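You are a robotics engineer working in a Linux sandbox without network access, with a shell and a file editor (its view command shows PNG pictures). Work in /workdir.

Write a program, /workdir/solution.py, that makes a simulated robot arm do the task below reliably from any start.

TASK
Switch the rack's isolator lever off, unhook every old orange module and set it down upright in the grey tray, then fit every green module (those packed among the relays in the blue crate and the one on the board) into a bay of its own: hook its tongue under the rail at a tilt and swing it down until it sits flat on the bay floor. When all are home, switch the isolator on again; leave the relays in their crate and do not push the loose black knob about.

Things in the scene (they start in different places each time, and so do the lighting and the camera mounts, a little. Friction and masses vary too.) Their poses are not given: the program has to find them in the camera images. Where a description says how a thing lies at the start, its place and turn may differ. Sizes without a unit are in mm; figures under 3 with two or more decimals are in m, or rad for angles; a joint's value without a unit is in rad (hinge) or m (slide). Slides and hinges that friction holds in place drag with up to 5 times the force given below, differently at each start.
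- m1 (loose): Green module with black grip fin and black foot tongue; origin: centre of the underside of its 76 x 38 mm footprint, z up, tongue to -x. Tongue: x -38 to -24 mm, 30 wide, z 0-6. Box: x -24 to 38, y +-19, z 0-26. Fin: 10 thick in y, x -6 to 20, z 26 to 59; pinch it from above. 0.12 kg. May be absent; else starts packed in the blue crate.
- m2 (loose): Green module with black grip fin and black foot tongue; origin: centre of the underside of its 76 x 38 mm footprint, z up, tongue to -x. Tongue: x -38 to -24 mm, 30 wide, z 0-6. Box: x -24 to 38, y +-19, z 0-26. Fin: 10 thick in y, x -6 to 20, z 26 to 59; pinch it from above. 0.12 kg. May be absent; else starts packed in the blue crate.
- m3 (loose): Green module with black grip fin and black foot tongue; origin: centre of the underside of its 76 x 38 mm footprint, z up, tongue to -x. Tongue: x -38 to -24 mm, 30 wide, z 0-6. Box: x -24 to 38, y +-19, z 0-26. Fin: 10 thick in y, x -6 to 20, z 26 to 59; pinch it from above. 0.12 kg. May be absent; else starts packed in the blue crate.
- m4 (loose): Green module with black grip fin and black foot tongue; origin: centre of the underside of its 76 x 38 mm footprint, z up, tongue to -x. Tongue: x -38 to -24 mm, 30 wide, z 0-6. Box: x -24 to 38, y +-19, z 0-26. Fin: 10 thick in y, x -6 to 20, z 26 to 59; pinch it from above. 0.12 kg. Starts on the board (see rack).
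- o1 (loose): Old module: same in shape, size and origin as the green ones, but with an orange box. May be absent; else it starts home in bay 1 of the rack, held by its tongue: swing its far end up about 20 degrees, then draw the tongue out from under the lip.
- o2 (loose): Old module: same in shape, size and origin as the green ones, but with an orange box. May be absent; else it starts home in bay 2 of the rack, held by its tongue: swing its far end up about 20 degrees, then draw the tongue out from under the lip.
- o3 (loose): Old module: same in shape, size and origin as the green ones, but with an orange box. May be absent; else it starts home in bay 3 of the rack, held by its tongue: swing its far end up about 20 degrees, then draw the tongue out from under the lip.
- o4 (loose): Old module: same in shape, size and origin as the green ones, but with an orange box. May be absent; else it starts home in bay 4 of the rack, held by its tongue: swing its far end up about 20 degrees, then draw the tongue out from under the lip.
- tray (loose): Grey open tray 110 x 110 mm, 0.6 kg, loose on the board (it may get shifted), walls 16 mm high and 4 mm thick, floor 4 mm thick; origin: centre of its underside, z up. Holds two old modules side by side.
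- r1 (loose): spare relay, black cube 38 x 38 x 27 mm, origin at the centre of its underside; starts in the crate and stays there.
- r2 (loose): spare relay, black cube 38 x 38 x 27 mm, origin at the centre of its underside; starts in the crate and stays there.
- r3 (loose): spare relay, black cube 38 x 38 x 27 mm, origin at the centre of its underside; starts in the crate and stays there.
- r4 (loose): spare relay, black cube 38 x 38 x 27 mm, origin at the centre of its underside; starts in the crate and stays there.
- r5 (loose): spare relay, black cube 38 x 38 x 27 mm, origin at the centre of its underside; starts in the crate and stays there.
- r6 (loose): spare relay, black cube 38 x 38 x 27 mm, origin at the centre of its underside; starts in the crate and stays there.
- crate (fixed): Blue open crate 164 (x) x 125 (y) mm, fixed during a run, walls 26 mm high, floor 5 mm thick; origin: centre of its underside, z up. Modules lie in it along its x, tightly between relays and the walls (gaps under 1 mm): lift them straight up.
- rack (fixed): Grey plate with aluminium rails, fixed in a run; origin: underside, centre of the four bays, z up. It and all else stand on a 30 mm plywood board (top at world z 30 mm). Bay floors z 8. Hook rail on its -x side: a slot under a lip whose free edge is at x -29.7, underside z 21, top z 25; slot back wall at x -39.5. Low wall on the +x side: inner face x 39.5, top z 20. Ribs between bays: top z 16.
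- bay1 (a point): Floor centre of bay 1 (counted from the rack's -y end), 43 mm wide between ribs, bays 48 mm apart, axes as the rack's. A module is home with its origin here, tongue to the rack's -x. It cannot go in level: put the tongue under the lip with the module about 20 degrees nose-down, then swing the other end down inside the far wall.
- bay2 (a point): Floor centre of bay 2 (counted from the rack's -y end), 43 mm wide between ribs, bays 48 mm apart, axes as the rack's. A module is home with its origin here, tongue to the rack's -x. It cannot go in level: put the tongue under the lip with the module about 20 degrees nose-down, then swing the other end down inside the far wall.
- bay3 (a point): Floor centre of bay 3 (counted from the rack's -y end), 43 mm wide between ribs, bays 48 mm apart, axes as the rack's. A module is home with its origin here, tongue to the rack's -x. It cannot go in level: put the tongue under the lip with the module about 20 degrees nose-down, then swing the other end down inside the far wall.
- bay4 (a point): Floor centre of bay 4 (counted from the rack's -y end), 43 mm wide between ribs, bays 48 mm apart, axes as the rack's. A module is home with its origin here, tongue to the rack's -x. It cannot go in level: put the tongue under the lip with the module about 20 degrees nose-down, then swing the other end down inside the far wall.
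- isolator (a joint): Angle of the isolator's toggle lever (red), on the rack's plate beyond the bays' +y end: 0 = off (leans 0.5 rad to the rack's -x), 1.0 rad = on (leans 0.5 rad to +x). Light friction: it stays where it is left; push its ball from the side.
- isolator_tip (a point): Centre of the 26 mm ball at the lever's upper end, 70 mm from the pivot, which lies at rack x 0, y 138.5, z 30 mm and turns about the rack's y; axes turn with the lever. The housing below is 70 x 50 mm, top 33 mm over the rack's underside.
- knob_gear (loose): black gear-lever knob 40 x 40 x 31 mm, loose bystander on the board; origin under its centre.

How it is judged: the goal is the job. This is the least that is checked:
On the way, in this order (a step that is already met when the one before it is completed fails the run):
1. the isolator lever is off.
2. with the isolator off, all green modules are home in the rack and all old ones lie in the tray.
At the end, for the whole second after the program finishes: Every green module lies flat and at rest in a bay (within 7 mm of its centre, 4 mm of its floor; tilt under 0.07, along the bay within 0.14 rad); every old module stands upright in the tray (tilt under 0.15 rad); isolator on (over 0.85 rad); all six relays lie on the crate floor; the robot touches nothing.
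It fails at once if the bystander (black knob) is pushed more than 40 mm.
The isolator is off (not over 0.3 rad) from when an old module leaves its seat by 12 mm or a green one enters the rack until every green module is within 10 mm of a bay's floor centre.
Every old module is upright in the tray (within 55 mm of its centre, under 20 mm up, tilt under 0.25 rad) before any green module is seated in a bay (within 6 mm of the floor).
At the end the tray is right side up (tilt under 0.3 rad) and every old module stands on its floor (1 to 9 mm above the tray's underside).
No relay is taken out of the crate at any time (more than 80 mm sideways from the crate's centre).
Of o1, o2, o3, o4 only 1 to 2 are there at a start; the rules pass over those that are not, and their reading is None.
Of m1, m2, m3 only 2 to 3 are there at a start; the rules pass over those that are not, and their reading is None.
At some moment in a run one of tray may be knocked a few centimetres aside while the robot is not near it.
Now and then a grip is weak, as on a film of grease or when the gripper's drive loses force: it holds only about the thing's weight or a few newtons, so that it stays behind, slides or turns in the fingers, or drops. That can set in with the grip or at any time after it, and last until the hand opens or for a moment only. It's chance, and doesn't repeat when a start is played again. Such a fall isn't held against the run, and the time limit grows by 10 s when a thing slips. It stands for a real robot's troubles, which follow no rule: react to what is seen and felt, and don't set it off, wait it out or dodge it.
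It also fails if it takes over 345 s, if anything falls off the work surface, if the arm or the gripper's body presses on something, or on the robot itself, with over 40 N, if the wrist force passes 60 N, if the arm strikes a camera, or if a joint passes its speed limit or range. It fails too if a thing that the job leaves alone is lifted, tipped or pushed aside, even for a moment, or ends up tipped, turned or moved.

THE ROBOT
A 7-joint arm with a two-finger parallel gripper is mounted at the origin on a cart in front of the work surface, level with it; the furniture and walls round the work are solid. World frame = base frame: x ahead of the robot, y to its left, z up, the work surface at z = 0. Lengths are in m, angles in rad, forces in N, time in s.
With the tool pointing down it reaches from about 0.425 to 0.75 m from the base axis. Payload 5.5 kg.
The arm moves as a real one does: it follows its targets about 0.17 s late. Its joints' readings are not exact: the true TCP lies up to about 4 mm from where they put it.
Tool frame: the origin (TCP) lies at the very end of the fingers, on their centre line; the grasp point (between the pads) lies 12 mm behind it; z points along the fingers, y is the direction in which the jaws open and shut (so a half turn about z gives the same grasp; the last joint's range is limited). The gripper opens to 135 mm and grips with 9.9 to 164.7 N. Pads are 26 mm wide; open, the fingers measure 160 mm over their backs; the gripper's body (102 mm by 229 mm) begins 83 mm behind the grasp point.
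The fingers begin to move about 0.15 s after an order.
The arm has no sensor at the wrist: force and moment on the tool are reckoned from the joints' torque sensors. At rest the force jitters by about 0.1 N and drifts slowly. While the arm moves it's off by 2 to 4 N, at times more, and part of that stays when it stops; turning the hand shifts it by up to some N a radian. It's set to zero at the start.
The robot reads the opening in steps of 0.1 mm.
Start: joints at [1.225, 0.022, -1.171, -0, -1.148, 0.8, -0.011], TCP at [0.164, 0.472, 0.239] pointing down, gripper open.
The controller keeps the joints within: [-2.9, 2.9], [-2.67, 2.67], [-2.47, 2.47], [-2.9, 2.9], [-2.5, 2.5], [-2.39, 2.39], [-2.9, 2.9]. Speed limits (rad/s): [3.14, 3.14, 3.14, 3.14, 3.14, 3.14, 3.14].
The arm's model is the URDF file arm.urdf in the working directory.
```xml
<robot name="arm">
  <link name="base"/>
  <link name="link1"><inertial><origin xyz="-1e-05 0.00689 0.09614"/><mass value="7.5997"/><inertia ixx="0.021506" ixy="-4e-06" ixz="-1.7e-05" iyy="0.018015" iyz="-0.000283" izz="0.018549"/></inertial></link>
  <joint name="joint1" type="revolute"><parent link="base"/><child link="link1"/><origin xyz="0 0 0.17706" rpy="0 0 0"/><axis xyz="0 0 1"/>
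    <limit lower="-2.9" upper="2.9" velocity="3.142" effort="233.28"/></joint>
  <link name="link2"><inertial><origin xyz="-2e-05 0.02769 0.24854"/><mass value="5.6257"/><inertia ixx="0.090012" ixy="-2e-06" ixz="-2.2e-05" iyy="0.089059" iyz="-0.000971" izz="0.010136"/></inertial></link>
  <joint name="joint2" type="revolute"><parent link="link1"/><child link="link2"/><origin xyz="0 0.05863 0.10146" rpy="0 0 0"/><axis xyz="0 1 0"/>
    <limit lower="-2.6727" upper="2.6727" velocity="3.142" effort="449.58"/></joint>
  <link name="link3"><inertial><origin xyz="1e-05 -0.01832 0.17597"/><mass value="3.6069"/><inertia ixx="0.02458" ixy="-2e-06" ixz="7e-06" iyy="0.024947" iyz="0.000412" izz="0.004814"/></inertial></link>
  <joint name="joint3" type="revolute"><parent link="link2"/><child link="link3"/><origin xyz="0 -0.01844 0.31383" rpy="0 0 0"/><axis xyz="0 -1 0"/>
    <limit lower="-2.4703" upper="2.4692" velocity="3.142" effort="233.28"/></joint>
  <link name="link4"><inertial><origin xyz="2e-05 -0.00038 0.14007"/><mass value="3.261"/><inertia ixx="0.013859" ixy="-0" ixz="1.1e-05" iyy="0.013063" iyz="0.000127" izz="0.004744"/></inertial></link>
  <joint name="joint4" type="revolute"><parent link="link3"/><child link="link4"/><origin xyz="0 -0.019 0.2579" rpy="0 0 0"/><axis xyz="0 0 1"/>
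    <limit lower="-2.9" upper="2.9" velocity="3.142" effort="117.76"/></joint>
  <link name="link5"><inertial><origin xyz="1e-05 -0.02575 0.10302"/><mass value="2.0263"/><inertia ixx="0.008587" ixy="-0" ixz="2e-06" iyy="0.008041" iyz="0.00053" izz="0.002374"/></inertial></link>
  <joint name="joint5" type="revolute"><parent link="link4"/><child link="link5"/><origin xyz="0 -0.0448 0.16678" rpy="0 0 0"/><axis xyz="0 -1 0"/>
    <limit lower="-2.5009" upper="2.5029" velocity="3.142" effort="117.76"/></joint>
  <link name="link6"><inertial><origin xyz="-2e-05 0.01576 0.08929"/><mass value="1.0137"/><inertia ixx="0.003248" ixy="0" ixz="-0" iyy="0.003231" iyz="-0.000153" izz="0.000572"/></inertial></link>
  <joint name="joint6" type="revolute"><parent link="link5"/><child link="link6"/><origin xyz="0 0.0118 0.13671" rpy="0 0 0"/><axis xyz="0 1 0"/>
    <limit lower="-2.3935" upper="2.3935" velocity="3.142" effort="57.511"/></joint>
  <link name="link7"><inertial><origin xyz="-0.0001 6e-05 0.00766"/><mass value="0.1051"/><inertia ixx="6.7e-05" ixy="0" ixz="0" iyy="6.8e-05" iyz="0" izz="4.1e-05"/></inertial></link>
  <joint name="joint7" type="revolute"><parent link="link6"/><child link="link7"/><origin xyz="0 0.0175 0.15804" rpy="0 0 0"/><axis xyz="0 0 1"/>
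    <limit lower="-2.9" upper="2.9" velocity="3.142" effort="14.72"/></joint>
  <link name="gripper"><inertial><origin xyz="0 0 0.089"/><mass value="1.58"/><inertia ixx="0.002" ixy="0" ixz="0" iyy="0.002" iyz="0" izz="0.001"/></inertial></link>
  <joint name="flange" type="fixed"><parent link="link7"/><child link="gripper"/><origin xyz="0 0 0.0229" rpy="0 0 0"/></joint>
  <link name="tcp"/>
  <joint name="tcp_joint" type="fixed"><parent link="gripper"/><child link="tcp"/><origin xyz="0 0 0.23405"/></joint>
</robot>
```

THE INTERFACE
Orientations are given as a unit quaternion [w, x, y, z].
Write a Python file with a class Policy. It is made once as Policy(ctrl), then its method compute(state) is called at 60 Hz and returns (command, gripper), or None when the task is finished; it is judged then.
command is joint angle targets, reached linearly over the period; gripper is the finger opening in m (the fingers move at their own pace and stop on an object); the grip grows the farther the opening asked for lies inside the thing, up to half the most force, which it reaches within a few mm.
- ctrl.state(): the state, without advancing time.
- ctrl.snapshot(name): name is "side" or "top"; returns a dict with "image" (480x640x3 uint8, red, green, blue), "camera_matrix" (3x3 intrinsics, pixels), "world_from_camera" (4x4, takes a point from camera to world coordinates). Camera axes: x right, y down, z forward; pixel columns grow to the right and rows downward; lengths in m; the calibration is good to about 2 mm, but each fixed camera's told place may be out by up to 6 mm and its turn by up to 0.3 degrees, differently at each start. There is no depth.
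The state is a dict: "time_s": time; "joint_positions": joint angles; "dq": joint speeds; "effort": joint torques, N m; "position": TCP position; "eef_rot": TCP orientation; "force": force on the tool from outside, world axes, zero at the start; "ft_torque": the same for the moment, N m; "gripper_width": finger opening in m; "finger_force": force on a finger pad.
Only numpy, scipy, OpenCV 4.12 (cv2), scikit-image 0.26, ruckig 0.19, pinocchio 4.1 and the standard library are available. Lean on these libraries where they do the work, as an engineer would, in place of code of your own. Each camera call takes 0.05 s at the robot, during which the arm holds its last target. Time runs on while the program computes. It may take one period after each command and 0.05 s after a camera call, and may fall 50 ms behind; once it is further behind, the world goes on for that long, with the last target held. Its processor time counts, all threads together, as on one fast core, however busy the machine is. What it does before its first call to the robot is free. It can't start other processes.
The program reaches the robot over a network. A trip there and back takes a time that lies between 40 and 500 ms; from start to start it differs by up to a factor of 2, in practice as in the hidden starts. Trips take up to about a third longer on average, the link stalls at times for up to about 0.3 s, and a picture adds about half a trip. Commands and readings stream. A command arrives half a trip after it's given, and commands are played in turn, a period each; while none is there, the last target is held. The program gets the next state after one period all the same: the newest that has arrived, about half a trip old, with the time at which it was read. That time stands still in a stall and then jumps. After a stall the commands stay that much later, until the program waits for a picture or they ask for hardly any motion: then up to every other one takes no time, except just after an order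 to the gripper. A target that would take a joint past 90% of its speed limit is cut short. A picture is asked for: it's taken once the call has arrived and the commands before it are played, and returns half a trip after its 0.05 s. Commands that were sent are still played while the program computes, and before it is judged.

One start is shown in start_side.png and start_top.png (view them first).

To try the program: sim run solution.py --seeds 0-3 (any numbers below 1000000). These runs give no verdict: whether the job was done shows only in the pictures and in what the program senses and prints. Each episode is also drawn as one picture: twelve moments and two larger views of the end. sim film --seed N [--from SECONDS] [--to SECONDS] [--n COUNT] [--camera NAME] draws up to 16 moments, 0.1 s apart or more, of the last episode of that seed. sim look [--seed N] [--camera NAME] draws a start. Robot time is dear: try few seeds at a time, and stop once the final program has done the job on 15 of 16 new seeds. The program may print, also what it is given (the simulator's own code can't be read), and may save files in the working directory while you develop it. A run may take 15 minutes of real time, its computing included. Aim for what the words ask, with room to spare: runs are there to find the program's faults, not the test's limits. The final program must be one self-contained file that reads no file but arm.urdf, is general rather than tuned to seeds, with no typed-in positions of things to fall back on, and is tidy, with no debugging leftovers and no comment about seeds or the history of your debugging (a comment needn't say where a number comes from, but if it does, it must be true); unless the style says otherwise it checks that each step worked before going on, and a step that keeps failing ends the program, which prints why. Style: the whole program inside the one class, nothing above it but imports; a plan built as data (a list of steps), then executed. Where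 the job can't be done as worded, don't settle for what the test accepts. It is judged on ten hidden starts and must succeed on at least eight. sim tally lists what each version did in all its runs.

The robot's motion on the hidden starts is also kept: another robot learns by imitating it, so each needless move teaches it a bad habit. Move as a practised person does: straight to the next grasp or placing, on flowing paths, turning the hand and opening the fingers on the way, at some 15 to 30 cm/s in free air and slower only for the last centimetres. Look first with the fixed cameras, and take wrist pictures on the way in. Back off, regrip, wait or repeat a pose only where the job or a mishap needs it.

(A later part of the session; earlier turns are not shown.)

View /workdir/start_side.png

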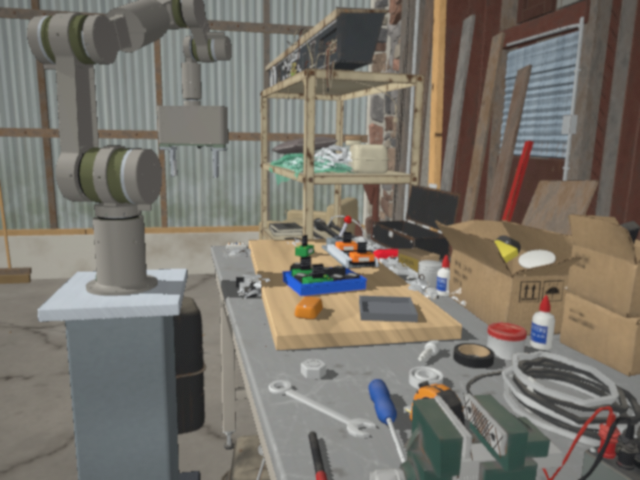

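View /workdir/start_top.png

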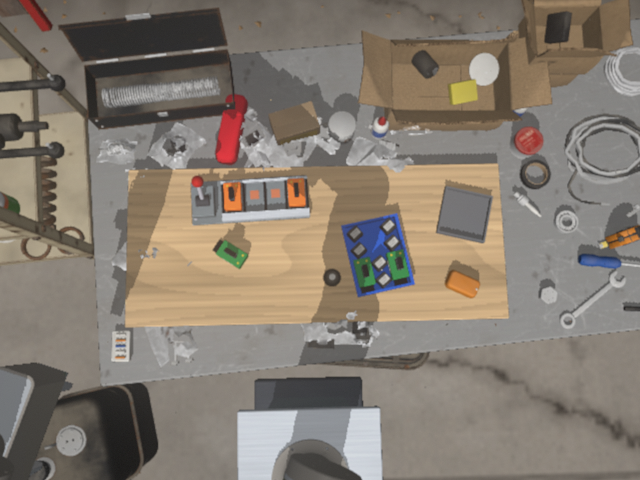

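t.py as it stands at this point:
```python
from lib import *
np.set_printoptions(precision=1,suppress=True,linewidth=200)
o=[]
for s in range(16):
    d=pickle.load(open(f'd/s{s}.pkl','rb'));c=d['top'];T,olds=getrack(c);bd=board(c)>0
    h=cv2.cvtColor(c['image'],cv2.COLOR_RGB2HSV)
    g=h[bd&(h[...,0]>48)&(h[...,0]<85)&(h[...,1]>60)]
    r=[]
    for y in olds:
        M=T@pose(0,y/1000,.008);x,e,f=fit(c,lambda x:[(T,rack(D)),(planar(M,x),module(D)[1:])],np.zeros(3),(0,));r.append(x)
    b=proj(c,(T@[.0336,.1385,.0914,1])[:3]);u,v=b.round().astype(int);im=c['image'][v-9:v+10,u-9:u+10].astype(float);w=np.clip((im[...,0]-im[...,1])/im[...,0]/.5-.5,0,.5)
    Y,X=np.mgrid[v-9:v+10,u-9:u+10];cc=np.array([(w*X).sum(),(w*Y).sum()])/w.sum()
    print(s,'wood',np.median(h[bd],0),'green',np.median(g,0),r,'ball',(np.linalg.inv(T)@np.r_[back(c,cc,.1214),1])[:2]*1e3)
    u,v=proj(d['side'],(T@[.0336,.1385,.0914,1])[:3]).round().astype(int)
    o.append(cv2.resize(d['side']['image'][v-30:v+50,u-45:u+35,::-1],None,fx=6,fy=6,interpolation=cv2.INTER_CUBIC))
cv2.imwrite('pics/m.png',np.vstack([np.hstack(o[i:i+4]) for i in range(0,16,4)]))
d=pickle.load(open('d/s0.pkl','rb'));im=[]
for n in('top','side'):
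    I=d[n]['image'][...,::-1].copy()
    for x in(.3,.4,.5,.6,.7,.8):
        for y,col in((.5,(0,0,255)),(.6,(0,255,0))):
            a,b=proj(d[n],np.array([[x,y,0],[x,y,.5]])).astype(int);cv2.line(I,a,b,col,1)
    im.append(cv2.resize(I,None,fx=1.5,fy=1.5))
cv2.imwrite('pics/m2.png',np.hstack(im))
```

```bash
cd /workdir; cat > solution.py <<'E'
from collections import deque

import cv2
import numpy as np
import pinocchio as pin
from scipy.optimize import approx_fprime, least_squares
from scipy.spatial.transform import Rotation


class Policy:
    """Swaps the old modules of a rack for green ones, with the isolator off meanwhile.

    Things are located by fitting box models to the top camera's picture. The offset between that
    camera and the arm is felt: in x on meeting the lever's ball, in y on meeting the first fin.
    The side camera shows how a module hangs in the fingers before it is put down.

    Lengths are in mm, poses are 4 x 4 matrices in the top camera's idea of the world. The hand's
    frame lies at the TCP, with z up along the fingers and y along the jaws' travel.
    """

    class Mishap(Exception):
        """A step did not work."""

    # Models: boxes (x0, x1, y0, y1, z0, z1, material), each painted over those before it.
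    BAYS = (-72, -24, 24, 72)
    MODULE = [(-38, -24, -15, 15, 0, 6, 0), (-24, 38, -19, 19, 0, 26, 1),
              (28.5, 33.5, -13, -8, 26, 26, 2), (28.5, 33.5, 8, 13, 26, 26, 2),
              (-6, 20, -5, 5, 26, 59, 3)]
    LABEL = [(-8, 22, -19, -19, 7, 19, 0)]
    RACK = ([(-47.5, 45.5, -98.5, 168, 0, 8, 0)]
            + [(2.5, 22.5, y - 10, y + 10, 8, 8, 1) for y in BAYS]
            + [(39.5, 45.5, -98.5, 98.5, 8, 20, 2)]
            + [(-39.5, 39.5, y - 2.5, y + 2.5, 8, 16, 3) for y in (-96, -48, 0, 48, 96)]
            + [(-47.5, -29.7, -98.5, 98.5, 8, 25, 2), (-35, 35, 113.5, 163.5, 8, 33, 4),
               (-11, 11, 124, 153, 33, 38, 5)])
    TRAY = [(-55, 55, -55, 55, 0, 4, 0), (51, 55, -55, 55, 0, 16, 1), (-55, 55, 51, 55, 0, 16, 1),
            (-55, 55, -55, -51, 0, 16, 1), (-55, -51, -55, 55, 0, 16, 1)]
    FINGERS = [(-13, 13, 5, 17.5, 0, 60, 0), (-13, 13, -17.5, -5, 0, 60, 0)]
    CORNERS = np.array([[i >> 2, 2 + (i >> 1 & 1), 4 + (i & 1)] for i in range(8)])
    FACES = np.array([[0, 1, 3, 2], [4, 6, 7, 5], [0, 4, 5, 1], [2, 3, 7, 6], [0, 2, 6, 4], [1, 5, 7, 3]])

    BOARD = 30              # height of the board's top
    CARRY = 108             # height of a carried module's underside: clear of all fins
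    GRASP = (7, 0, 34)      # the TCP in the frame of a module held by its fin
    PINCH = 8.4             # opening asked for on the 10 mm fin
    TILT = 0.35             # nose-down tilt for hooking and unhooking
    OFF, ON = 0.0, 1.0      # lever angles
    FAST, BRISK, SLOW = 280, 140, 35    # mm/s
    TURN = 1.7              # rad/s
    MAX_FORCE = 32          # N
    TRIES = 4
    RATE = 60

    def __init__(self, ctrl):
        cv2.setNumThreads(1)
        self.model = pin.buildModelFromUrdf("arm.urdf")
        self.data = self.model.createData()
        self.tcp = self.model.getFrameId("tcp")
        self.kernel = np.hanning(24)[1:-1] / np.hanning(24).sum()
        self.ctrl = ctrl
        self.state = ctrl.state()
        self.q = np.array(self.state["joint_positions"])
        self.wrist_bend = self.q[4] + self.q[5]
        self.offset = np.zeros(3)       # where the arm finds a thing, less where the top camera sees it
        self.felt = set()               # the rack's axes along which that offset has been felt
        self.opening = self.state["gripper_width"] * 1000
        self.held = None
        self.halt()
        self.home = self.hand()
        self.script = self.run()

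    def compute(self, state):
        self.state = state
        try:
            next(self.script)
        except StopIteration:
            return None
        self.trail.append(self.goal.copy())
        self.q = self.solve_joints(self.kernel @ np.array(self.trail))
        return self.q, self.opening / 1000

    # ------------------------------------------------------------------ the plan

    def run(self):
        """Look, plan, execute; after a mishap, look again and plan what is left."""
        failures = {}
        try:
            self.survey_fixtures()
        except self.Mishap as mishap:
            print(f"Stopped: {mishap}")
            return
        plan = self.make_plan()
        while plan:
            step, *args = plan.pop(0)
            try:
                yield from step(*args)
            except self.Mishap as mishap:
                key = step.__name__
                failures[key] = failures.get(key, 0) + 1
                print(f"{self.state['time_s']:.1f} s, {key}: {mishap}")
                if failures[key] >= self.TRIES:
                    print(f"Stopped: {key} failed {self.TRIES} times")
                    return
                plan = [(self.withdraw,), (self.resurvey,)]
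            if not plan and step == self.resurvey:
                plan = self.make_plan()
        print("Done: the green modules are home, the old ones in the tray, the isolator is on")

    def make_plan(self):
        """The steps, as (action, arguments...), that lead from the present scene to the goal."""
        olds = [m for m in self.modules if m["old"] and m["place"] is None]
        greens = [m for m in self.modules if not m["old"] and m["place"] is None]
        # From the lever's end towards the tray: the arm then never hides what it has just put down.
        olds.sort(key=lambda m: -m["pose"][1, 3])
        greens.sort(key=lambda m: -m["pose"][1, 3])
        bays = [b for b in (3, 2, 1, 0) if all(m["place"] != b for m in self.modules)]
        if len(bays) > len(greens) and 1 in bays:
            bays.remove(1)
        plan = [(self.switch, self.OFF)] if self.lever > 0.2 and olds + greens else []
        for module in olds:
            plan += [(self.reach, module), (self.confirm,), (self.pinch, module), (self.lift, module),
                     (self.stow, module)]
        for module, bay in zip(greens, bays):
            plan += [(self.reach, module), (self.confirm,), (self.pinch, module), (self.lift, module),
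                     (self.hook, module, bay), (self.swing_home, module, bay)]
        return plan + [(self.switch, self.ON), (self.finish,)]

    # ------------------------------------------------------------------ steps

    def switch(self, angle):
        """Push the lever's ball over with the edges of the closed fingers."""
        side = -1 if angle == self.ON else 1

        def pusher(lever, gap=0, rise=0, y=0):
            ball = self.ball(lever)
            return self.rack @ self.pose(ball[0] + side * (26 + gap), y + ball[1], ball[2] - 9 + rise)

        gap = 8 if 0 in self.felt else 15
        if self.local(self.rack, self.hand())[1] < 90 and side < 0:
            yield from self.move(pusher(self.lever, gap + 4, 6, -45), self.FAST, 1)
        else:
            yield from self.move(pusher(self.lever, gap + 4, 42), self.FAST, 1)
        yield from self.move(pusher(self.lever, gap), self.BRISK)
        if angle == self.ON:
            yield from self.confirm()
            if any(not m["seen"] for m in self.modules):
                raise self.Mishap("the arm hides a module that is yet to be checked")
        before = self.hand(self.state)
        touched = False
        yield from self.move(pusher(self.lever), self.SLOW)
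        for lever in np.linspace(self.lever, angle + side * 0.03, 30)[1:]:
            for _ in self.move(pusher(lever), 50):
                yield
                if not touched and self.state["finger_force"] > 0.05:
                    touched = True
                    met = (self.local(self.rack, before)[0] + self.local(self.rack, self.hand(self.state))[0]) / 2
                    self.learn_offset(0, met - self.local(self.rack, pusher(self.lever))[0])
                before = self.hand(self.state)
        yield from self.hold(0.2)
        self.lever = angle
        self.lever_seen = False
        if not touched:
            raise self.Mishap("the fingers missed the lever")
        yield from self.move(pusher(angle, 8, 6), 80)

    def reach(self, module):
        """Bring the open fingers down on either side of a module's fin."""
        grasp = module["pose"] @ self.pose(*self.GRASP)
        # The last joint cannot turn all the way round; the closing jaws turn the module the rest.
        bearing = np.arctan2(grasp[1, 3], grasp[0, 3])
        turn = self.wrap(self.angles(grasp)[0] - bearing)
        module["askew"] = np.clip(turn, -2.84, 2.84) - turn
        grasp = self.pose(*grasp[:3, 3], module["askew"]) @ self.pose(*-grasp[:3, 3]) @ grasp
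        opening = 36 if module["askew"] or 1 not in self.felt else 26
        above = self.raised(grasp @ self.pose(z=30), self.CARRY + 8)
        yield from self.move(self.raised(above, above[2, 3] + 8), self.FAST, opening)
        yield from self.move(grasp @ self.pose(z=30), self.BRISK)
        yield from self.move(grasp @ self.pose(z=8), 90)
        yield from self.move(grasp, 60)

    def confirm(self):
        """While the hand is at rest elsewhere, see that the lever and the modules are as they were left."""
        yield from self.hold(0.45)
        if not self.lever_seen:
            angle = self.see_lever(self.look("side"))
            if abs(angle - self.lever) > 0.13:
                raise self.Mishap(f"the lever stands at {angle:.2f} rad")
            self.lever_seen = True
        pending = [m for m in self.modules if not m["seen"] and not self.hidden(m["pose"][:3, 3])]
        if pending:
            top = self.look("top")
            if any(m["old"] for m in pending):
                self.find_tray(top)
            for module in pending:
                found = self.find_modules(top, module["old"], module["pose"][:3, 3])
                if not found or self.place_of(found[0], module["old"]) != module["place"]:
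                    raise self.Mishap("a module is not where it was put")
                module.update(pose=found[0], seen=True)

    def pinch(self, module):
        """Close on the fin; the opening at which a finger meets it tells how far off centre it is."""
        hand, log, met = self.hand(), [], None
        speed = 26 if 1 in self.felt else 18
        across = hand[:3, 1]
        for _ in range(4 * self.RATE):
            self.opening = max(self.PINCH, self.opening - speed / self.RATE)
            yield
            width, pad = self.state["gripper_width"] * 1000, self.state["finger_force"]
            if not log or self.state["time_s"] > log[-1][0]:
                log.append((self.state["time_s"], width, pad, self.state["force"] @ across))
            if met is None and pad > 0.03 and len(log) > 4:
                met = len(log) - 1
            if met and (len(log) > met + 8 or pad > 8):
                _, widths, _, forces = np.array(log).T
                push = forces[met:].mean() - forces[max(met - 6, 0):met].mean()
                error = np.sign(push) * max(widths[met - 1:met + 1].mean() - 10.3, 0) / 2
                if abs(push) > 0.1 and not module["askew"]:
                    self.goal[:3] += across * error
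                    if module["old"] and self.hooked(module["pose"]):
                        self.learn_offset(1, error)
                met = 0
            if pad > 12 and width < 11 and self.opening == self.PINCH or width < self.PINCH + 0.4:
                break
        self.held = module
        self.check_grip()

    def lift(self, module):
        """Take the module up, first drawing its tongue out if that is under the lip."""
        hand = self.hand()
        if self.hooked(module["pose"]):
            bay = self.nearest_bay(module["pose"])
            start = -self.angles(np.linalg.inv(self.rack) @ module["pose"])[1]
            tip = self.local(self.rack, module["pose"] @ self.pose(-38))[0]
            grip = self.pose(*self.GRASP)
            for tilt in np.linspace(start, self.TILT, 8)[1:]:
                x = np.interp(tilt, (0.17, self.TILT), (tip, -35))
                yield from self.move(self.in_bay(bay, x, 1.5 * tilt / self.TILT, tilt) @ grip, self.SLOW, turn=0.45)
            yield from self.move(self.in_bay(bay, -22, 2.5, self.TILT) @ grip, self.SLOW)
            yield from self.move(self.in_bay(bay, -20, 24, self.TILT) @ grip, 70)
            hand = self.in_bay(bay, -24, 24, 0.15) @ grip
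        else:
            yield from self.move(self.raised(hand, hand[2, 3] + 10), 50)
            yield from self.move(self.raised(hand, hand[2, 3] + 32), 90)
        yield from self.move(self.raised(hand, self.CARRY + self.GRASP[2]), self.BRISK)

    def stow(self, module):
        """Set an old module down in the tray."""
        slot = self.tray_slot()
        grip = self.pose(*self.GRASP)
        yield from self.move(self.raised(slot, self.CARRY) @ grip, self.FAST)
        yield from self.hold(0.6)
        side = self.look("side")
        if self.tray_has_moved(side):
            print("The tray has been moved")
            yield from self.move(self.pose(y=300) @ self.hand(), self.FAST)
            yield from self.hold(0.5)
            self.find_tray(self.look("top"))
            slot = self.tray_slot()
            yield from self.move(self.raised(slot, self.CARRY) @ grip, self.FAST)
        yield from self.move(slot @ self.pose(z=18) @ grip, self.BRISK)
        yield from self.move(slot @ self.pose(z=0.5) @ grip, 45)
        yield from self.release(module, slot, "tray")

    def hook(self, module, bay):
        """Carry a green module to its bay and slide its tongue under the lip."""
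        grip = self.pose(*self.GRASP)
        hover = self.in_bay(bay, -23, self.CARRY - self.BOARD - 8, self.TILT)
        yield from self.move(hover @ grip, self.FAST)
        yield from self.hold(0.65)
        grip = module["grip"] = self.see_grip(self.look("side"))
        yield from self.move(self.in_bay(bay, -23, 22, self.TILT) @ grip, self.BRISK)
        yield from self.move(self.in_bay(bay, -23.5, 3, self.TILT) @ grip, self.SLOW)
        yield from self.move(self.in_bay(bay, -28, 1, self.TILT) @ grip, 20)
        yield from self.move(self.in_bay(bay, -37.8, 1, self.TILT) @ grip, 20)

    def swing_home(self, module, bay):
        """Swing the hooked module down about its tongue and let go."""
        for tilt in np.linspace(self.TILT, 0, 8)[1:]:
            x = np.interp(tilt, (0.2, self.TILT), (-38.5, -37.8))
            pose = self.in_bay(bay, x, 0.3 + 2 * tilt, tilt)
            yield from self.move(pose @ module["grip"], self.SLOW, turn=0.35)
        yield from self.release(module, self.in_bay(bay, -38, 0, 0), bay)

    def release(self, module, pose, place):
        yield from self.hold(0.35)
        self.check_grip()
        self.held = None
        self.opening = 26
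        module.update(pose=pose, place=place, seen=False)
        yield from self.hold(0.2)
        hand = self.hand()
        yield from self.move(self.raised(hand, hand[2, 3] + 28), 110)
        yield from self.move(self.raised(hand, self.CARRY + 14), self.BRISK)

    def finish(self):
        yield from self.move(self.pose(z=45) @ self.hand(), self.BRISK)
        yield from self.confirm()

    def withdraw(self):
        """Take the hand up and out of the top camera's way."""
        self.held = None
        self.opening = 26
        yield from self.hold(0.5)
        yield from self.move(self.raised(self.hand(), 170), self.BRISK, guard=False)
        yield from self.move(self.home, self.FAST)
        yield from self.hold(0.5)

    def resurvey(self):
        self.lever = self.see_lever(self.look("side"))
        self.lever_seen = True
        self.survey_modules(self.look("top"))
        yield

    # ------------------------------------------------------------------ places

    def in_bay(self, bay, x, height, tilt):
        """Pose of a nose-down module whose tongue's lower edge is at rack x, this high over the floor."""
        return self.rack @ self.pose(x, self.BAYS[bay], 8 + height, 0, -tilt) @ self.pose(38)

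    def nearest_bay(self, pose):
        return int(np.argmin(np.abs(self.local(self.rack, pose)[1] - np.array(self.BAYS))))

    def hooked(self, pose):
        x, y, z = self.local(self.rack, pose @ self.pose(-38))
        return -44 < x < -26 and abs(y) < 85 and z < 17 and pose[:3, 0] @ self.rack[:3, 0] > 0.9

    def place_of(self, pose, old):
        """"tray" or the bay's index if a module in this pose is where it belongs, else None."""
        if old:
            inside = np.abs(self.local(self.tray, pose)[:2]).max() < 40
            return "tray" if inside and pose[2, 2] > np.cos(0.13) else None
        bay = self.nearest_bay(pose)
        error = np.linalg.inv(self.in_bay(bay, -38, 0, 0)) @ pose
        home = np.abs(error[:2, 3]).max() < 4.5 and (np.abs(self.angles(error)) < (0.12, 0.09, 0.14)).all()
        return bay if home else None

    def tray_slot(self):
        """Where the held module goes: the tray's middle, or one of its halves if there are two."""
        yaw = self.angles(self.tray)[0]
        yaw -= np.round(yaw / (np.pi / 2)) * np.pi / 2
        frame = self.pose(*self.tray[:2, 3], self.BOARD + 4, yaw)
        olds = [m for m in self.modules if m["old"]]
        for other in olds:
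            if other["place"] == "tray":
                frame = max((frame @ self.pose(yaw=a) for a in (0, np.pi / 2, -np.pi / 2)),
                            key=lambda f: abs(f[:3, 0] @ other["pose"][:3, 0]))
                y = self.local(frame, other["pose"])[1]
                return frame @ self.pose(y=-np.copysign(35 - abs(y) / 2, y))
        return frame @ self.pose(y=-23.5 if len(olds) > 1 else 0)

    @staticmethod
    def ball(lever):
        """Centre of the lever's ball in the rack's frame."""
        return np.array([70 * np.sin(lever - 0.5), 138.5, 30 + 70 * np.cos(lever - 0.5)])

    def learn_offset(self, axis, error):
        if axis not in self.felt:
            self.felt.add(axis)
            self.offset += self.rack[:3, axis] * error

    # ------------------------------------------------------------------ motion

    def move(self, hand, speed, opening=None, turn=TURN, guard=True):
        """Run the goal straight to a hand pose. compute() smooths it, so that moves flow into each other."""
        target = np.r_[hand[:3, 3] + self.offset, self.angles(hand)]
        bearing = np.arctan2(target[1], target[0])
        target[3] = bearing + self.wrap(target[3] - bearing)
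        change = target - self.goal
        ticks = max(1, round(self.RATE * max(np.linalg.norm(change[:3]) / speed, np.abs(change[3:]).max() / turn)))
        for left in range(ticks, 0, -1):
            self.goal += change / ticks
            if opening is not None:
                self.opening += (opening - self.opening) / left
            yield
            if guard:
                self.watch()

    def hold(self, seconds):
        for _ in range(round(seconds * self.RATE)):
            yield
            self.watch()

    def watch(self):
        force = np.linalg.norm(self.state["force"])
        if force > self.MAX_FORCE:
            self.halt()
            raise self.Mishap(f"the hand met a force of {force:.0f} N")
        if self.held:
            self.check_grip()

    def check_grip(self):
        if self.state["gripper_width"] * 1000 < self.PINCH + 0.7:
            raise self.Mishap("there is no module between the fingers")

    def halt(self):
        """Make the arm's last reported pose its goal."""
        hand = self.hand(self.state)
        self.goal = np.r_[hand[:3, 3] + self.offset, self.angles(hand)]
        self.trail = deque([self.goal.copy()] * len(self.kernel), maxlen=len(self.kernel))

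    def hand(self, state=None):
        """The hand's pose: as reported in a state, or else where it is being sent."""
        if state is None:
            return self.pose(*self.goal[:3] - self.offset, *self.goal[3:])
        hand = self.pose(*state["position"] * 1000 - self.offset)
        hand[:3, :3] = Rotation.from_quat(state["eef_rot"], scalar_first=True).as_matrix() * (-1, 1, -1)
        return hand

    def solve_joints(self, goal):
        """Inverse kinematics; the spare freedom keeps the wrist's two bends in step."""
        hand = self.pose(*goal)
        position, rotation = hand[:3, 3] / 1000, hand[:3, :3] * (-1, 1, -1)
        q = self.q.copy()
        for _ in range(3):
            jacobian = pin.computeFrameJacobian(self.model, self.data, q, self.tcp, pin.LOCAL_WORLD_ALIGNED)
            tcp = pin.updateFramePlacement(self.model, self.data, self.tcp)
            error = np.r_[position - tcp.translation, pin.log3(rotation @ tcp.rotation.T),
                          self.wrist_bend - q[4] - q[5]]
            jacobian = np.vstack([jacobian, (0, 0, 0, 0, 1, 1, 0)])
            q += np.linalg.solve(jacobian.T @ jacobian + 1e-4 * np.eye(7), jacobian.T @ error)
        step = q - self.q
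        q = self.q + step / max(1, np.abs(step).max() * self.RATE / 2.5)
        return np.clip(q, self.model.lowerPositionLimit + 0.02, self.model.upperPositionLimit - 0.02)

    # ------------------------------------------------------------------ seeing

    def look(self, name):
        shot = self.ctrl.snapshot(name)
        self.state = self.ctrl.state()
        camera = np.array(shot["world_from_camera"], float)
        camera[:3, 3] *= 1000
        matrix = np.array(shot["camera_matrix"], float)
        if name == "side":
            matrix[:2, 2] += self.side_shift
        return {"image": shot["image"], "camera": camera, "matrix": matrix}

    def survey_fixtures(self):
        """The first look: board, rack and lever, then the loose things."""
        self.side_shift = np.zeros(2)
        top, side = self.look("top"), self.look("side")
        self.eye = top["camera"][:3, 3]
        hue, saturation, value = cv2.split(cv2.cvtColor(top["image"], cv2.COLOR_RGB2HSV))
        wood = np.uint8((hue > 8) & (hue < 45) & (saturation > 50) & (value > 100))
        outline = max(self.outlines(cv2.morphologyEx(wood, cv2.MORPH_OPEN, np.ones((5, 5)))), key=cv2.contourArea)
        self.board = cv2.fillConvexPoly(np.zeros_like(wood), cv2.convexHull(outline), 1)
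        self.wood_saturation = np.median(saturation[self.board > 0])
        self.find_rack(top, saturation)
        # Slide the side camera's picture so that it agrees with the top camera about the ball.
        expected = self.project(side, self.apply(self.rack, self.ball(self.lever)))
        spot = min(self.red_spots(side, 15, 150), key=lambda s: np.linalg.norm(s - expected), default=None)
        if spot is None or np.linalg.norm(spot - expected) > 12:
            raise self.Mishap("the side camera does not see the lever")
        self.side_shift = spot - expected
        side["matrix"][:2, 2] += self.side_shift
        # Anything orange outside the rack is no module.
        self.bystanders = cv2.dilate(self.colour_mask(top, True) & (1 - self.silhouette(top, self.rack, self.RACK, 6)),
                                     np.ones((5, 5)))
        self.modules = []
        self.survey_modules(top)
        for module in self.modules:
            if module["old"]:
                module["pose"] = self.in_bay(self.nearest_bay(module["pose"]), -38, 0, 0)
        self.tray_bias = self.see_tray_shift(side)

    def find_rack(self, top, saturation):
        """Turn the rack about each red ball until its bright rails and dark ribs match, then fit it."""
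        blue = cv2.GaussianBlur(top["image"][..., 2], (3, 3), 0).astype(float)
        ball = self.ball(self.ON)
        rails = np.array([(x, y, 22) for y in range(-90, 91, 20) for x in (-39, 42)])
        ribs = np.array([(x, y, 16) for x in (-15, 0, 15, 30) for y in (-96, -48, 0, 48, 96)])
        turns = Rotation.from_euler("z", np.arange(-np.pi, np.pi, 0.02)[:, None]).as_matrix()
        best, rough = 40, None
        for spot in self.red_spots(top, 50, 250):
            centre = self.unproject(top, spot, self.BOARD + ball[2])
            on_rails, on_ribs = (self.sample(image, top, centre + (points - ball) @ turns.transpose(0, 2, 1)).mean(1)
                                 for image, points in ((blue * self.board, rails), (blue, ribs)))
            score = on_rails - on_ribs
            if score.max() > best:
                best, ball_spot = score.max(), spot
                rough = self.pose(*centre, -np.pi + 0.02 * score.argmax()) @ self.pose(*-ball)
        if rough is None:
            raise self.Mishap("the rack is not to be seen")
        tops = np.array([(x, y, 34) for x in (-16, -12, 30) for y in (-9, 0, 9)])
        filled = [y for y in self.BAYS
                  if np.median(self.sample(saturation, top, self.apply(rough, tops + (0, y, 0)))) > 100]

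        def scene(x):
            rack = rough @ self.pose(x[0], x[1], 0, x[2] / 100)
            return [(rack, self.RACK)] + [(rack @ self.pose(0, y, 8), self.MODULE[1:]) for y in filled]

        self.rack = scene(self.fit(top, scene, np.zeros(3))[0])[0][0]
        levers = np.arange(-0.1, 1.1, 0.005)
        arc = self.project(top, self.apply(self.rack, np.array([self.ball(a) for a in levers])))
        self.lever = levers[np.linalg.norm(arc - ball_spot, axis=1).argmin()]
        self.lever_seen = True

    def see_lever(self, side):
        levers = np.arange(-0.1, 1.1, 0.01)
        arc = self.project(side, self.apply(self.rack, np.array([self.ball(a) for a in levers])))
        for spot in self.red_spots(side, 15, 150):
            distance = np.linalg.norm(arc - spot, axis=1)
            if distance.min() < 3:
                return levers[distance.argmin()]
        raise self.Mishap("the lever's ball is not to be seen")

    def survey_modules(self, top):
        self.find_tray(top)
        modules = [{"old": old, "pose": pose, "place": self.place_of(pose, old), "seen": True}
                   for old in (True, False) for pose in self.find_modules(top, old)]
        if len(modules) < max(len(self.modules), 4):
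            raise self.Mishap("not all modules are to be seen")
        self.modules = modules

    def find_tray(self, top):
        """The tray is the grey square of the right size on the board."""
        saturation = cv2.cvtColor(top["image"], cv2.COLOR_RGB2HSV)[..., 1]
        grey = np.uint8(saturation < 0.6 * self.wood_saturation) & self.board
        for outline in self.outlines(cv2.morphologyEx(grey, cv2.MORPH_OPEN, np.ones((2, 2)))):
            rough, length, width = self.footprint(top, outline, self.BOARD + 10)
            if 98 < width and length < 126:
                rough[2, 3] = self.BOARD

                def scene(x):
                    return [(rough @ self.pose(x[0], x[1], 0, x[2] / 50), self.TRAY)]

                self.tray = scene(self.fit(top, scene, np.zeros(3), (0,))[0])[0][0]
                return
        raise self.Mishap("the tray is not to be seen")

    def see_tray_shift(self, side):
        """How far from its known place the side camera sees the tray, by colour alone so as to ignore shadows."""
        image = side["image"].astype(np.float32)
        colour = 300 * image / (image.sum(2, keepdims=True) + 10)
        stowed = [m["pose"] for m in self.modules if m["place"] == "tray"]

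        def scene(x):
            shift = self.pose(x[0], x[1])
            return [(shift @ self.tray, self.TRAY)] + [(shift @ pose, self.MODULE) for pose in stowed]

        return self.fit(dict(side, image=colour), scene, np.zeros(2), (4, 1))[0]

    def tray_has_moved(self, side):
        return np.linalg.norm(self.see_tray_shift(side) - self.tray_bias) > 8

    def colour_mask(self, top, old):
        hue, saturation, value = cv2.split(cv2.cvtColor(top["image"], cv2.COLOR_RGB2HSV))
        if old:
            return np.uint8((hue > 5) & (hue < 25) & (saturation > self.wood_saturation + 50) & (value > 60))
        return np.uint8((hue > 50) & (hue < 85) & (saturation > 70) & (value > 45))

    def find_modules(self, top, old, near=None):
        """Poses of the modules of one colour: all of them, or those near a point."""
        mask = self.colour_mask(top, old) & cv2.dilate(self.board, np.ones((15, 15)))
        if old:
            mask &= 1 - self.bystanders
        poses = []
        for outline in self.outlines(cv2.morphologyEx(mask, cv2.MORPH_OPEN, np.ones((2, 2)))):
            rough, length, width = self.footprint(top, outline, self.BOARD + 30)
            if length < 48 or width < 22 or near is not None and np.linalg.norm(rough[:2, 3] - near[:2]) > 40:
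                continue
            # The yellow dots mark the end away from the tongue.
            dots = np.array([(24, -10.5, 0), (24, 10.5, 0)])
            yellow = cv2.dilate(top["image"][..., :2].min(2), np.ones((2, 2))).astype(float)
            rough = max((rough, rough @ self.pose(yaw=np.pi)),
                        key=lambda r: self.sample(yellow, top, self.apply(r, dots)).sum())
            rough = rough @ self.pose(-7, 0, -30)
            in_rack = abs(self.local(self.rack, rough)[0]) < 45 and abs(self.local(self.rack, rough)[1]) < 98
            rough[2, 3] += 8 if in_rack else 3

            def scene(x):
                rest = (38 * abs(x[3]) + 19 * abs(x[4])) / 40
                pose = rough @ self.pose(x[0], x[1], rest, *x[2:] / 40)
                return ([(self.rack, self.RACK)] if in_rack else []) + [(pose, self.MODULE[in_rack:])]

            poses.append(scene(self.fit(top, scene, np.zeros(5), (1, 0))[0])[-1][0])
        return poses if near is None else sorted(poses, key=lambda p: np.linalg.norm(p[:3, 3] - near))

    def see_grip(self, side):
        """The hand's pose in the frame of the module that it holds."""
        hand = self.hand(self.state)

        def scene(x):
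            module = hand @ self.pose(x[0], 0, x[1], 0, x[2] / 40) @ self.pose(*-np.array(self.GRASP))
            return [(module, self.MODULE), (module, self.LABEL), (hand, self.FINGERS)]

        x = self.fit(side, scene, np.zeros(3), (1.5, 0))[0]
        return np.linalg.inv(scene(x)[0][0]) @ hand

    def hidden(self, point):
        """Whether the arm may be between a point and the top camera."""
        pin.framesForwardKinematics(self.model, self.data, self.q)
        joints = [self.data.oMi[j].translation * 1000 for j in range(2, 8)]
        body = np.vstack([np.linspace(a, b, 8) for a, b in zip(joints, joints[1:])])
        palm = self.apply(self.hand(), np.array([(0, y, z) for y in (-65, 0, 65) for z in (130, 190)]))
        ray = (self.eye - point) / np.linalg.norm(self.eye - point)
        gaps = [np.linalg.norm(np.cross(points - point, ray), axis=1).min() for points in (body, palm)]
        return gaps[0] < 95 or gaps[1] < 75

    # ------------------------------------------------------------------ image tools

    def fit(self, shot, scene, x, blurs=(1.5, 0)):
        """Adjust x, in units of about 1 mm, until the painted scene(x) matches the picture around its last part.

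        The colour of each face is solved for; the background is filled in from around the scene.
        """
        for blur in blurs:
            parts = scene(x)
            framed = parts if len(parts[0][1]) < 10 or len(x) == 3 else parts[-1:]
            pixels = np.vstack([self.project(shot, self.corners(*part)).reshape(-1, 2) for part in framed])
            margin = 4 + int(3 * blur)
            x0, y0 = np.maximum(pixels.min(0).astype(int) - margin, 0)
            x1, y1 = np.minimum(pixels.max(0).astype(int) + margin + 1, shot["image"].shape[1::-1])
            window, sigma = (x0, y0, x1 - x0, y1 - y0), np.hypot(0.7, blur)
            image = shot["image"][y0:y1, x0:x1].astype(np.float32)
            if blur:
                image = cv2.GaussianBlur(image, (0, 0), blur)
            outside = np.float32(self.paint(shot, parts, window, sigma)[..., 0] > 0.97)
            near = cv2.dilate(1 - outside, np.ones((3, 3))) > 0
            background = (cv2.GaussianBlur(image * outside[..., None], (0, 0), 2 + blur)[near]
                          / (cv2.GaussianBlur(outside, (0, 0), 2 + blur)[near][:, None] + 1e-6))
            image = image[near]

            def residual(x):
                cover = self.paint(shot, scene(x), window, sigma)[near]
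                faces, rest = cover[:, 1:], image - cover[:, :1] * background
                colours = np.linalg.solve(faces.T @ faces + 1e-2 * np.eye(faces.shape[1]), faces.T @ rest)
                return (rest - faces @ colours).ravel()

            result = least_squares(residual, x, lambda x: approx_fprime(x, residual, 0.7), loss="soft_l1",
                                   f_scale=8, x_scale=3.0 + 2 * blur, ftol=2e-3, max_nfev=8)
            x = result.x
        return x, np.abs(result.fun).mean()

    def paint(self, shot, parts, window, sigma):
        """For each pixel of a window, the share covered by the background and by each kind of face."""
        x0, y0, width, height = window
        fine, kinds = 4, 1
        canvas = np.zeros((height * fine, width * fine), np.uint8)
        for pose, boxes in parts:
            eye = self.local(pose, shot["camera"])
            pixels = (self.project(shot, self.corners(pose, boxes)) - (x0, y0) + 0.5) * fine - 0.5
            for box, points in zip(boxes, np.int32(np.round(pixels * 16))):
                for face in range(6):
                    axis = face // 2
                    flat = any(box[2 * a] == box[2 * a + 1] for a in range(3) if a != axis)
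                    if (eye[axis] - box[face]) * (face % 2 - 0.5) > 0 and not flat:
                        cv2.fillConvexPoly(canvas, points[self.FACES[face]], kinds + 3 * box[6] + axis, shift=4)
            kinds += 3 * (max(box[6] for box in boxes) + 1)
        cells = (np.arange(height * fine) // fine * width)[:, None] + np.arange(width * fine) // fine
        counts = np.bincount((cells * kinds + canvas).ravel(), minlength=height * width * kinds)
        return cv2.GaussianBlur(np.float32(counts.reshape(height, width, kinds)) / fine ** 2, (0, 0), sigma)

    def silhouette(self, shot, pose, boxes, margin):
        hull = cv2.convexHull(np.int32(self.project(shot, self.corners(pose, boxes)).reshape(-1, 2)))
        mask = cv2.fillConvexPoly(np.zeros(shot["image"].shape[:2], np.uint8), hull, 1)
        return cv2.dilate(mask, np.ones((2 * margin + 1, 2 * margin + 1)))

    def footprint(self, shot, outline, height):
        """Pose (x along the longer side), length and width of the rectangle round an outline at this height."""
        points = self.unproject(shot, outline[:, 0], height)
        centre, (length, width), degrees = cv2.minAreaRect(np.float32(points[:, :2]))
        yaw = np.radians(degrees + 90 * (width > length))
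        return self.pose(*centre, height, yaw), max(length, width), min(length, width)

    @staticmethod
    def outlines(mask):
        return cv2.findContours(mask, cv2.RETR_EXTERNAL, cv2.CHAIN_APPROX_SIMPLE)[0]

    @staticmethod
    def red_spots(shot, least, most):
        """Centres of the red spots with an area, in pixels, between these bounds."""
        redness = shot["image"] @ np.float32([1, -2, 1])
        _, labels, stats, _ = cv2.connectedComponentsWithStats(np.uint8(redness > 55))
        spots = []
        for x, y, width, height, area in stats[1:]:
            if least < area < most and min(x, y) >= 2:
                patch = redness[y - 2:y + height + 2, x - 2:x + width + 2]
                moments = cv2.moments(np.clip(patch / patch.max() - 0.2, 0, 0.4))
                spots.append(np.array([moments["m10"], moments["m01"]]) / moments["m00"] + (x - 2, y - 2))
        return spots

    def sample(self, image, shot, points):
        pixels = np.clip(np.round(self.project(shot, points)).astype(int), 0, np.array(image.shape[1::-1]) - 1)
        return image[pixels[..., 1], pixels[..., 0]]

    # ------------------------------------------------------------------ geometry

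    @staticmethod
    def project(shot, points):
        rays = (points - shot["camera"][:3, 3]) @ shot["camera"][:3, :3] @ shot["matrix"].T
        return rays[..., :2] / rays[..., 2:]

    @staticmethod
    def unproject(shot, pixels, height):
        eye = shot["camera"][:3, 3]
        rays = np.insert(pixels, 2, 1, axis=-1) @ np.linalg.inv(shot["matrix"]).T @ shot["camera"][:3, :3].T
        return eye + rays * (height - eye[2]) / rays[..., 2:]

    def corners(self, pose, boxes):
        return self.apply(pose, np.array(boxes, float)[:, self.CORNERS])

    @staticmethod
    def pose(x=0.0, y=0.0, z=0.0, yaw=0.0, pitch=0.0, roll=0.0):
        pose = np.eye(4)
        pose[:3, :3] = pin.rpy.rpyToMatrix(float(roll), float(pitch), float(yaw))
        pose[:3, 3] = x, y, z
        return pose

    @staticmethod
    def angles(pose):
        """Yaw, pitch and roll."""
        return pin.rpy.matrixToRpy(pose[:3, :3].copy())[::-1]

    @staticmethod
    def apply(pose, points):
        return points @ pose[:3, :3].T + pose[:3, 3]

    @staticmethod
    def local(frame, pose):
        """Position of a pose in a frame."""
        return (pose[:3, 3] - frame[:3, 3]) @ frame[:3, :3]

    @staticmethod
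    def raised(pose, height):
        pose = pose.copy()
        pose[2, 3] = height
        return pose

    @staticmethod
    def wrap(angle):
        return (angle + np.pi) % (2 * np.pi) - np.pi
E
cat > off.py <<'E'
import pickle,time,numpy as np,sys
from solution import Policy
np.set_printoptions(precision=2,suppress=True,linewidth=200)
st=pickle.load(open('d/e1799224364.708.pkl','rb'))['pics'][0]['st']
class C:
    def __init__(s,d): s.d=d
    def state(s): return st
    def snapshot(s,n): return s.d[n]
def mk(d):
    p=Policy(C(d));p.survey_fixtures();return p
if __name__=='__main__':
  for s in range(16):
    t=time.process_time();p=mk(pickle.load(open(f'd/s{s}.pkl','rb')))
    print(s,round(time.process_time()-t,2),p.rack[:2,3],p.lever.round(2),p.side_shift,p.tray[:2,3],p.tray_bias)
    for m in p.modules: print('    ',m['old'],m['pose'][:3,3],p.angles(m['pose']))
E
OMP_NUM_THREADS=1 python off.py
```

```text
Traceback (most recent call last):
  File "/workdir/off.py", line 13, in <module>
    t=time.process_time();p=mk(pickle.load(open(f'd/s{s}.pkl','rb')))
                            ~~^^^^^^^^^^^^^^^^^^^^^^^^^^^^^^^^^^^^^^^
  File "/workdir/off.py", line 10, in mk
    p=Policy(C(d));p.survey_fixtures();return p
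                   ~~~~~~~~~~~~~~~~~^^
  File "/workdir/solution.py", line 459, in survey_fixtures
    self.survey_modules(top)
    ~~~~~~~~~~~~~~~~~~~^^^^^
  File "/workdir/solution.py", line 509, in survey_modules
    for old in (True, False) for pose in self.find_modules(top, old)]
                                         ~~~~~~~~~~~~~~~~~^^^^^^^^^^
  File "/workdir/solution.py", line 575, in find_modules
    poses.append(scene(self.fit(top, scene, np.zeros(5), (1, 0))[0])[-1][0])
                       ~~~~~~~~^^^^^^^^^^^^^^^^^^^^^^^^^^^^^^^^^
  File "/workdir/solution.py", line 607, in fit
    parts = scene(x)
  File "/workdir/solution.py", line 573, in scene
    return ([(self.rack, self.RACK)] if in_rack else []) + [(pose, self.MODULE[in_rack:])]
                                                                   ~~~~~~~~~~~^^^^^^^^^^
TypeError: slice indices must be integers or None or have an __index__ method
```

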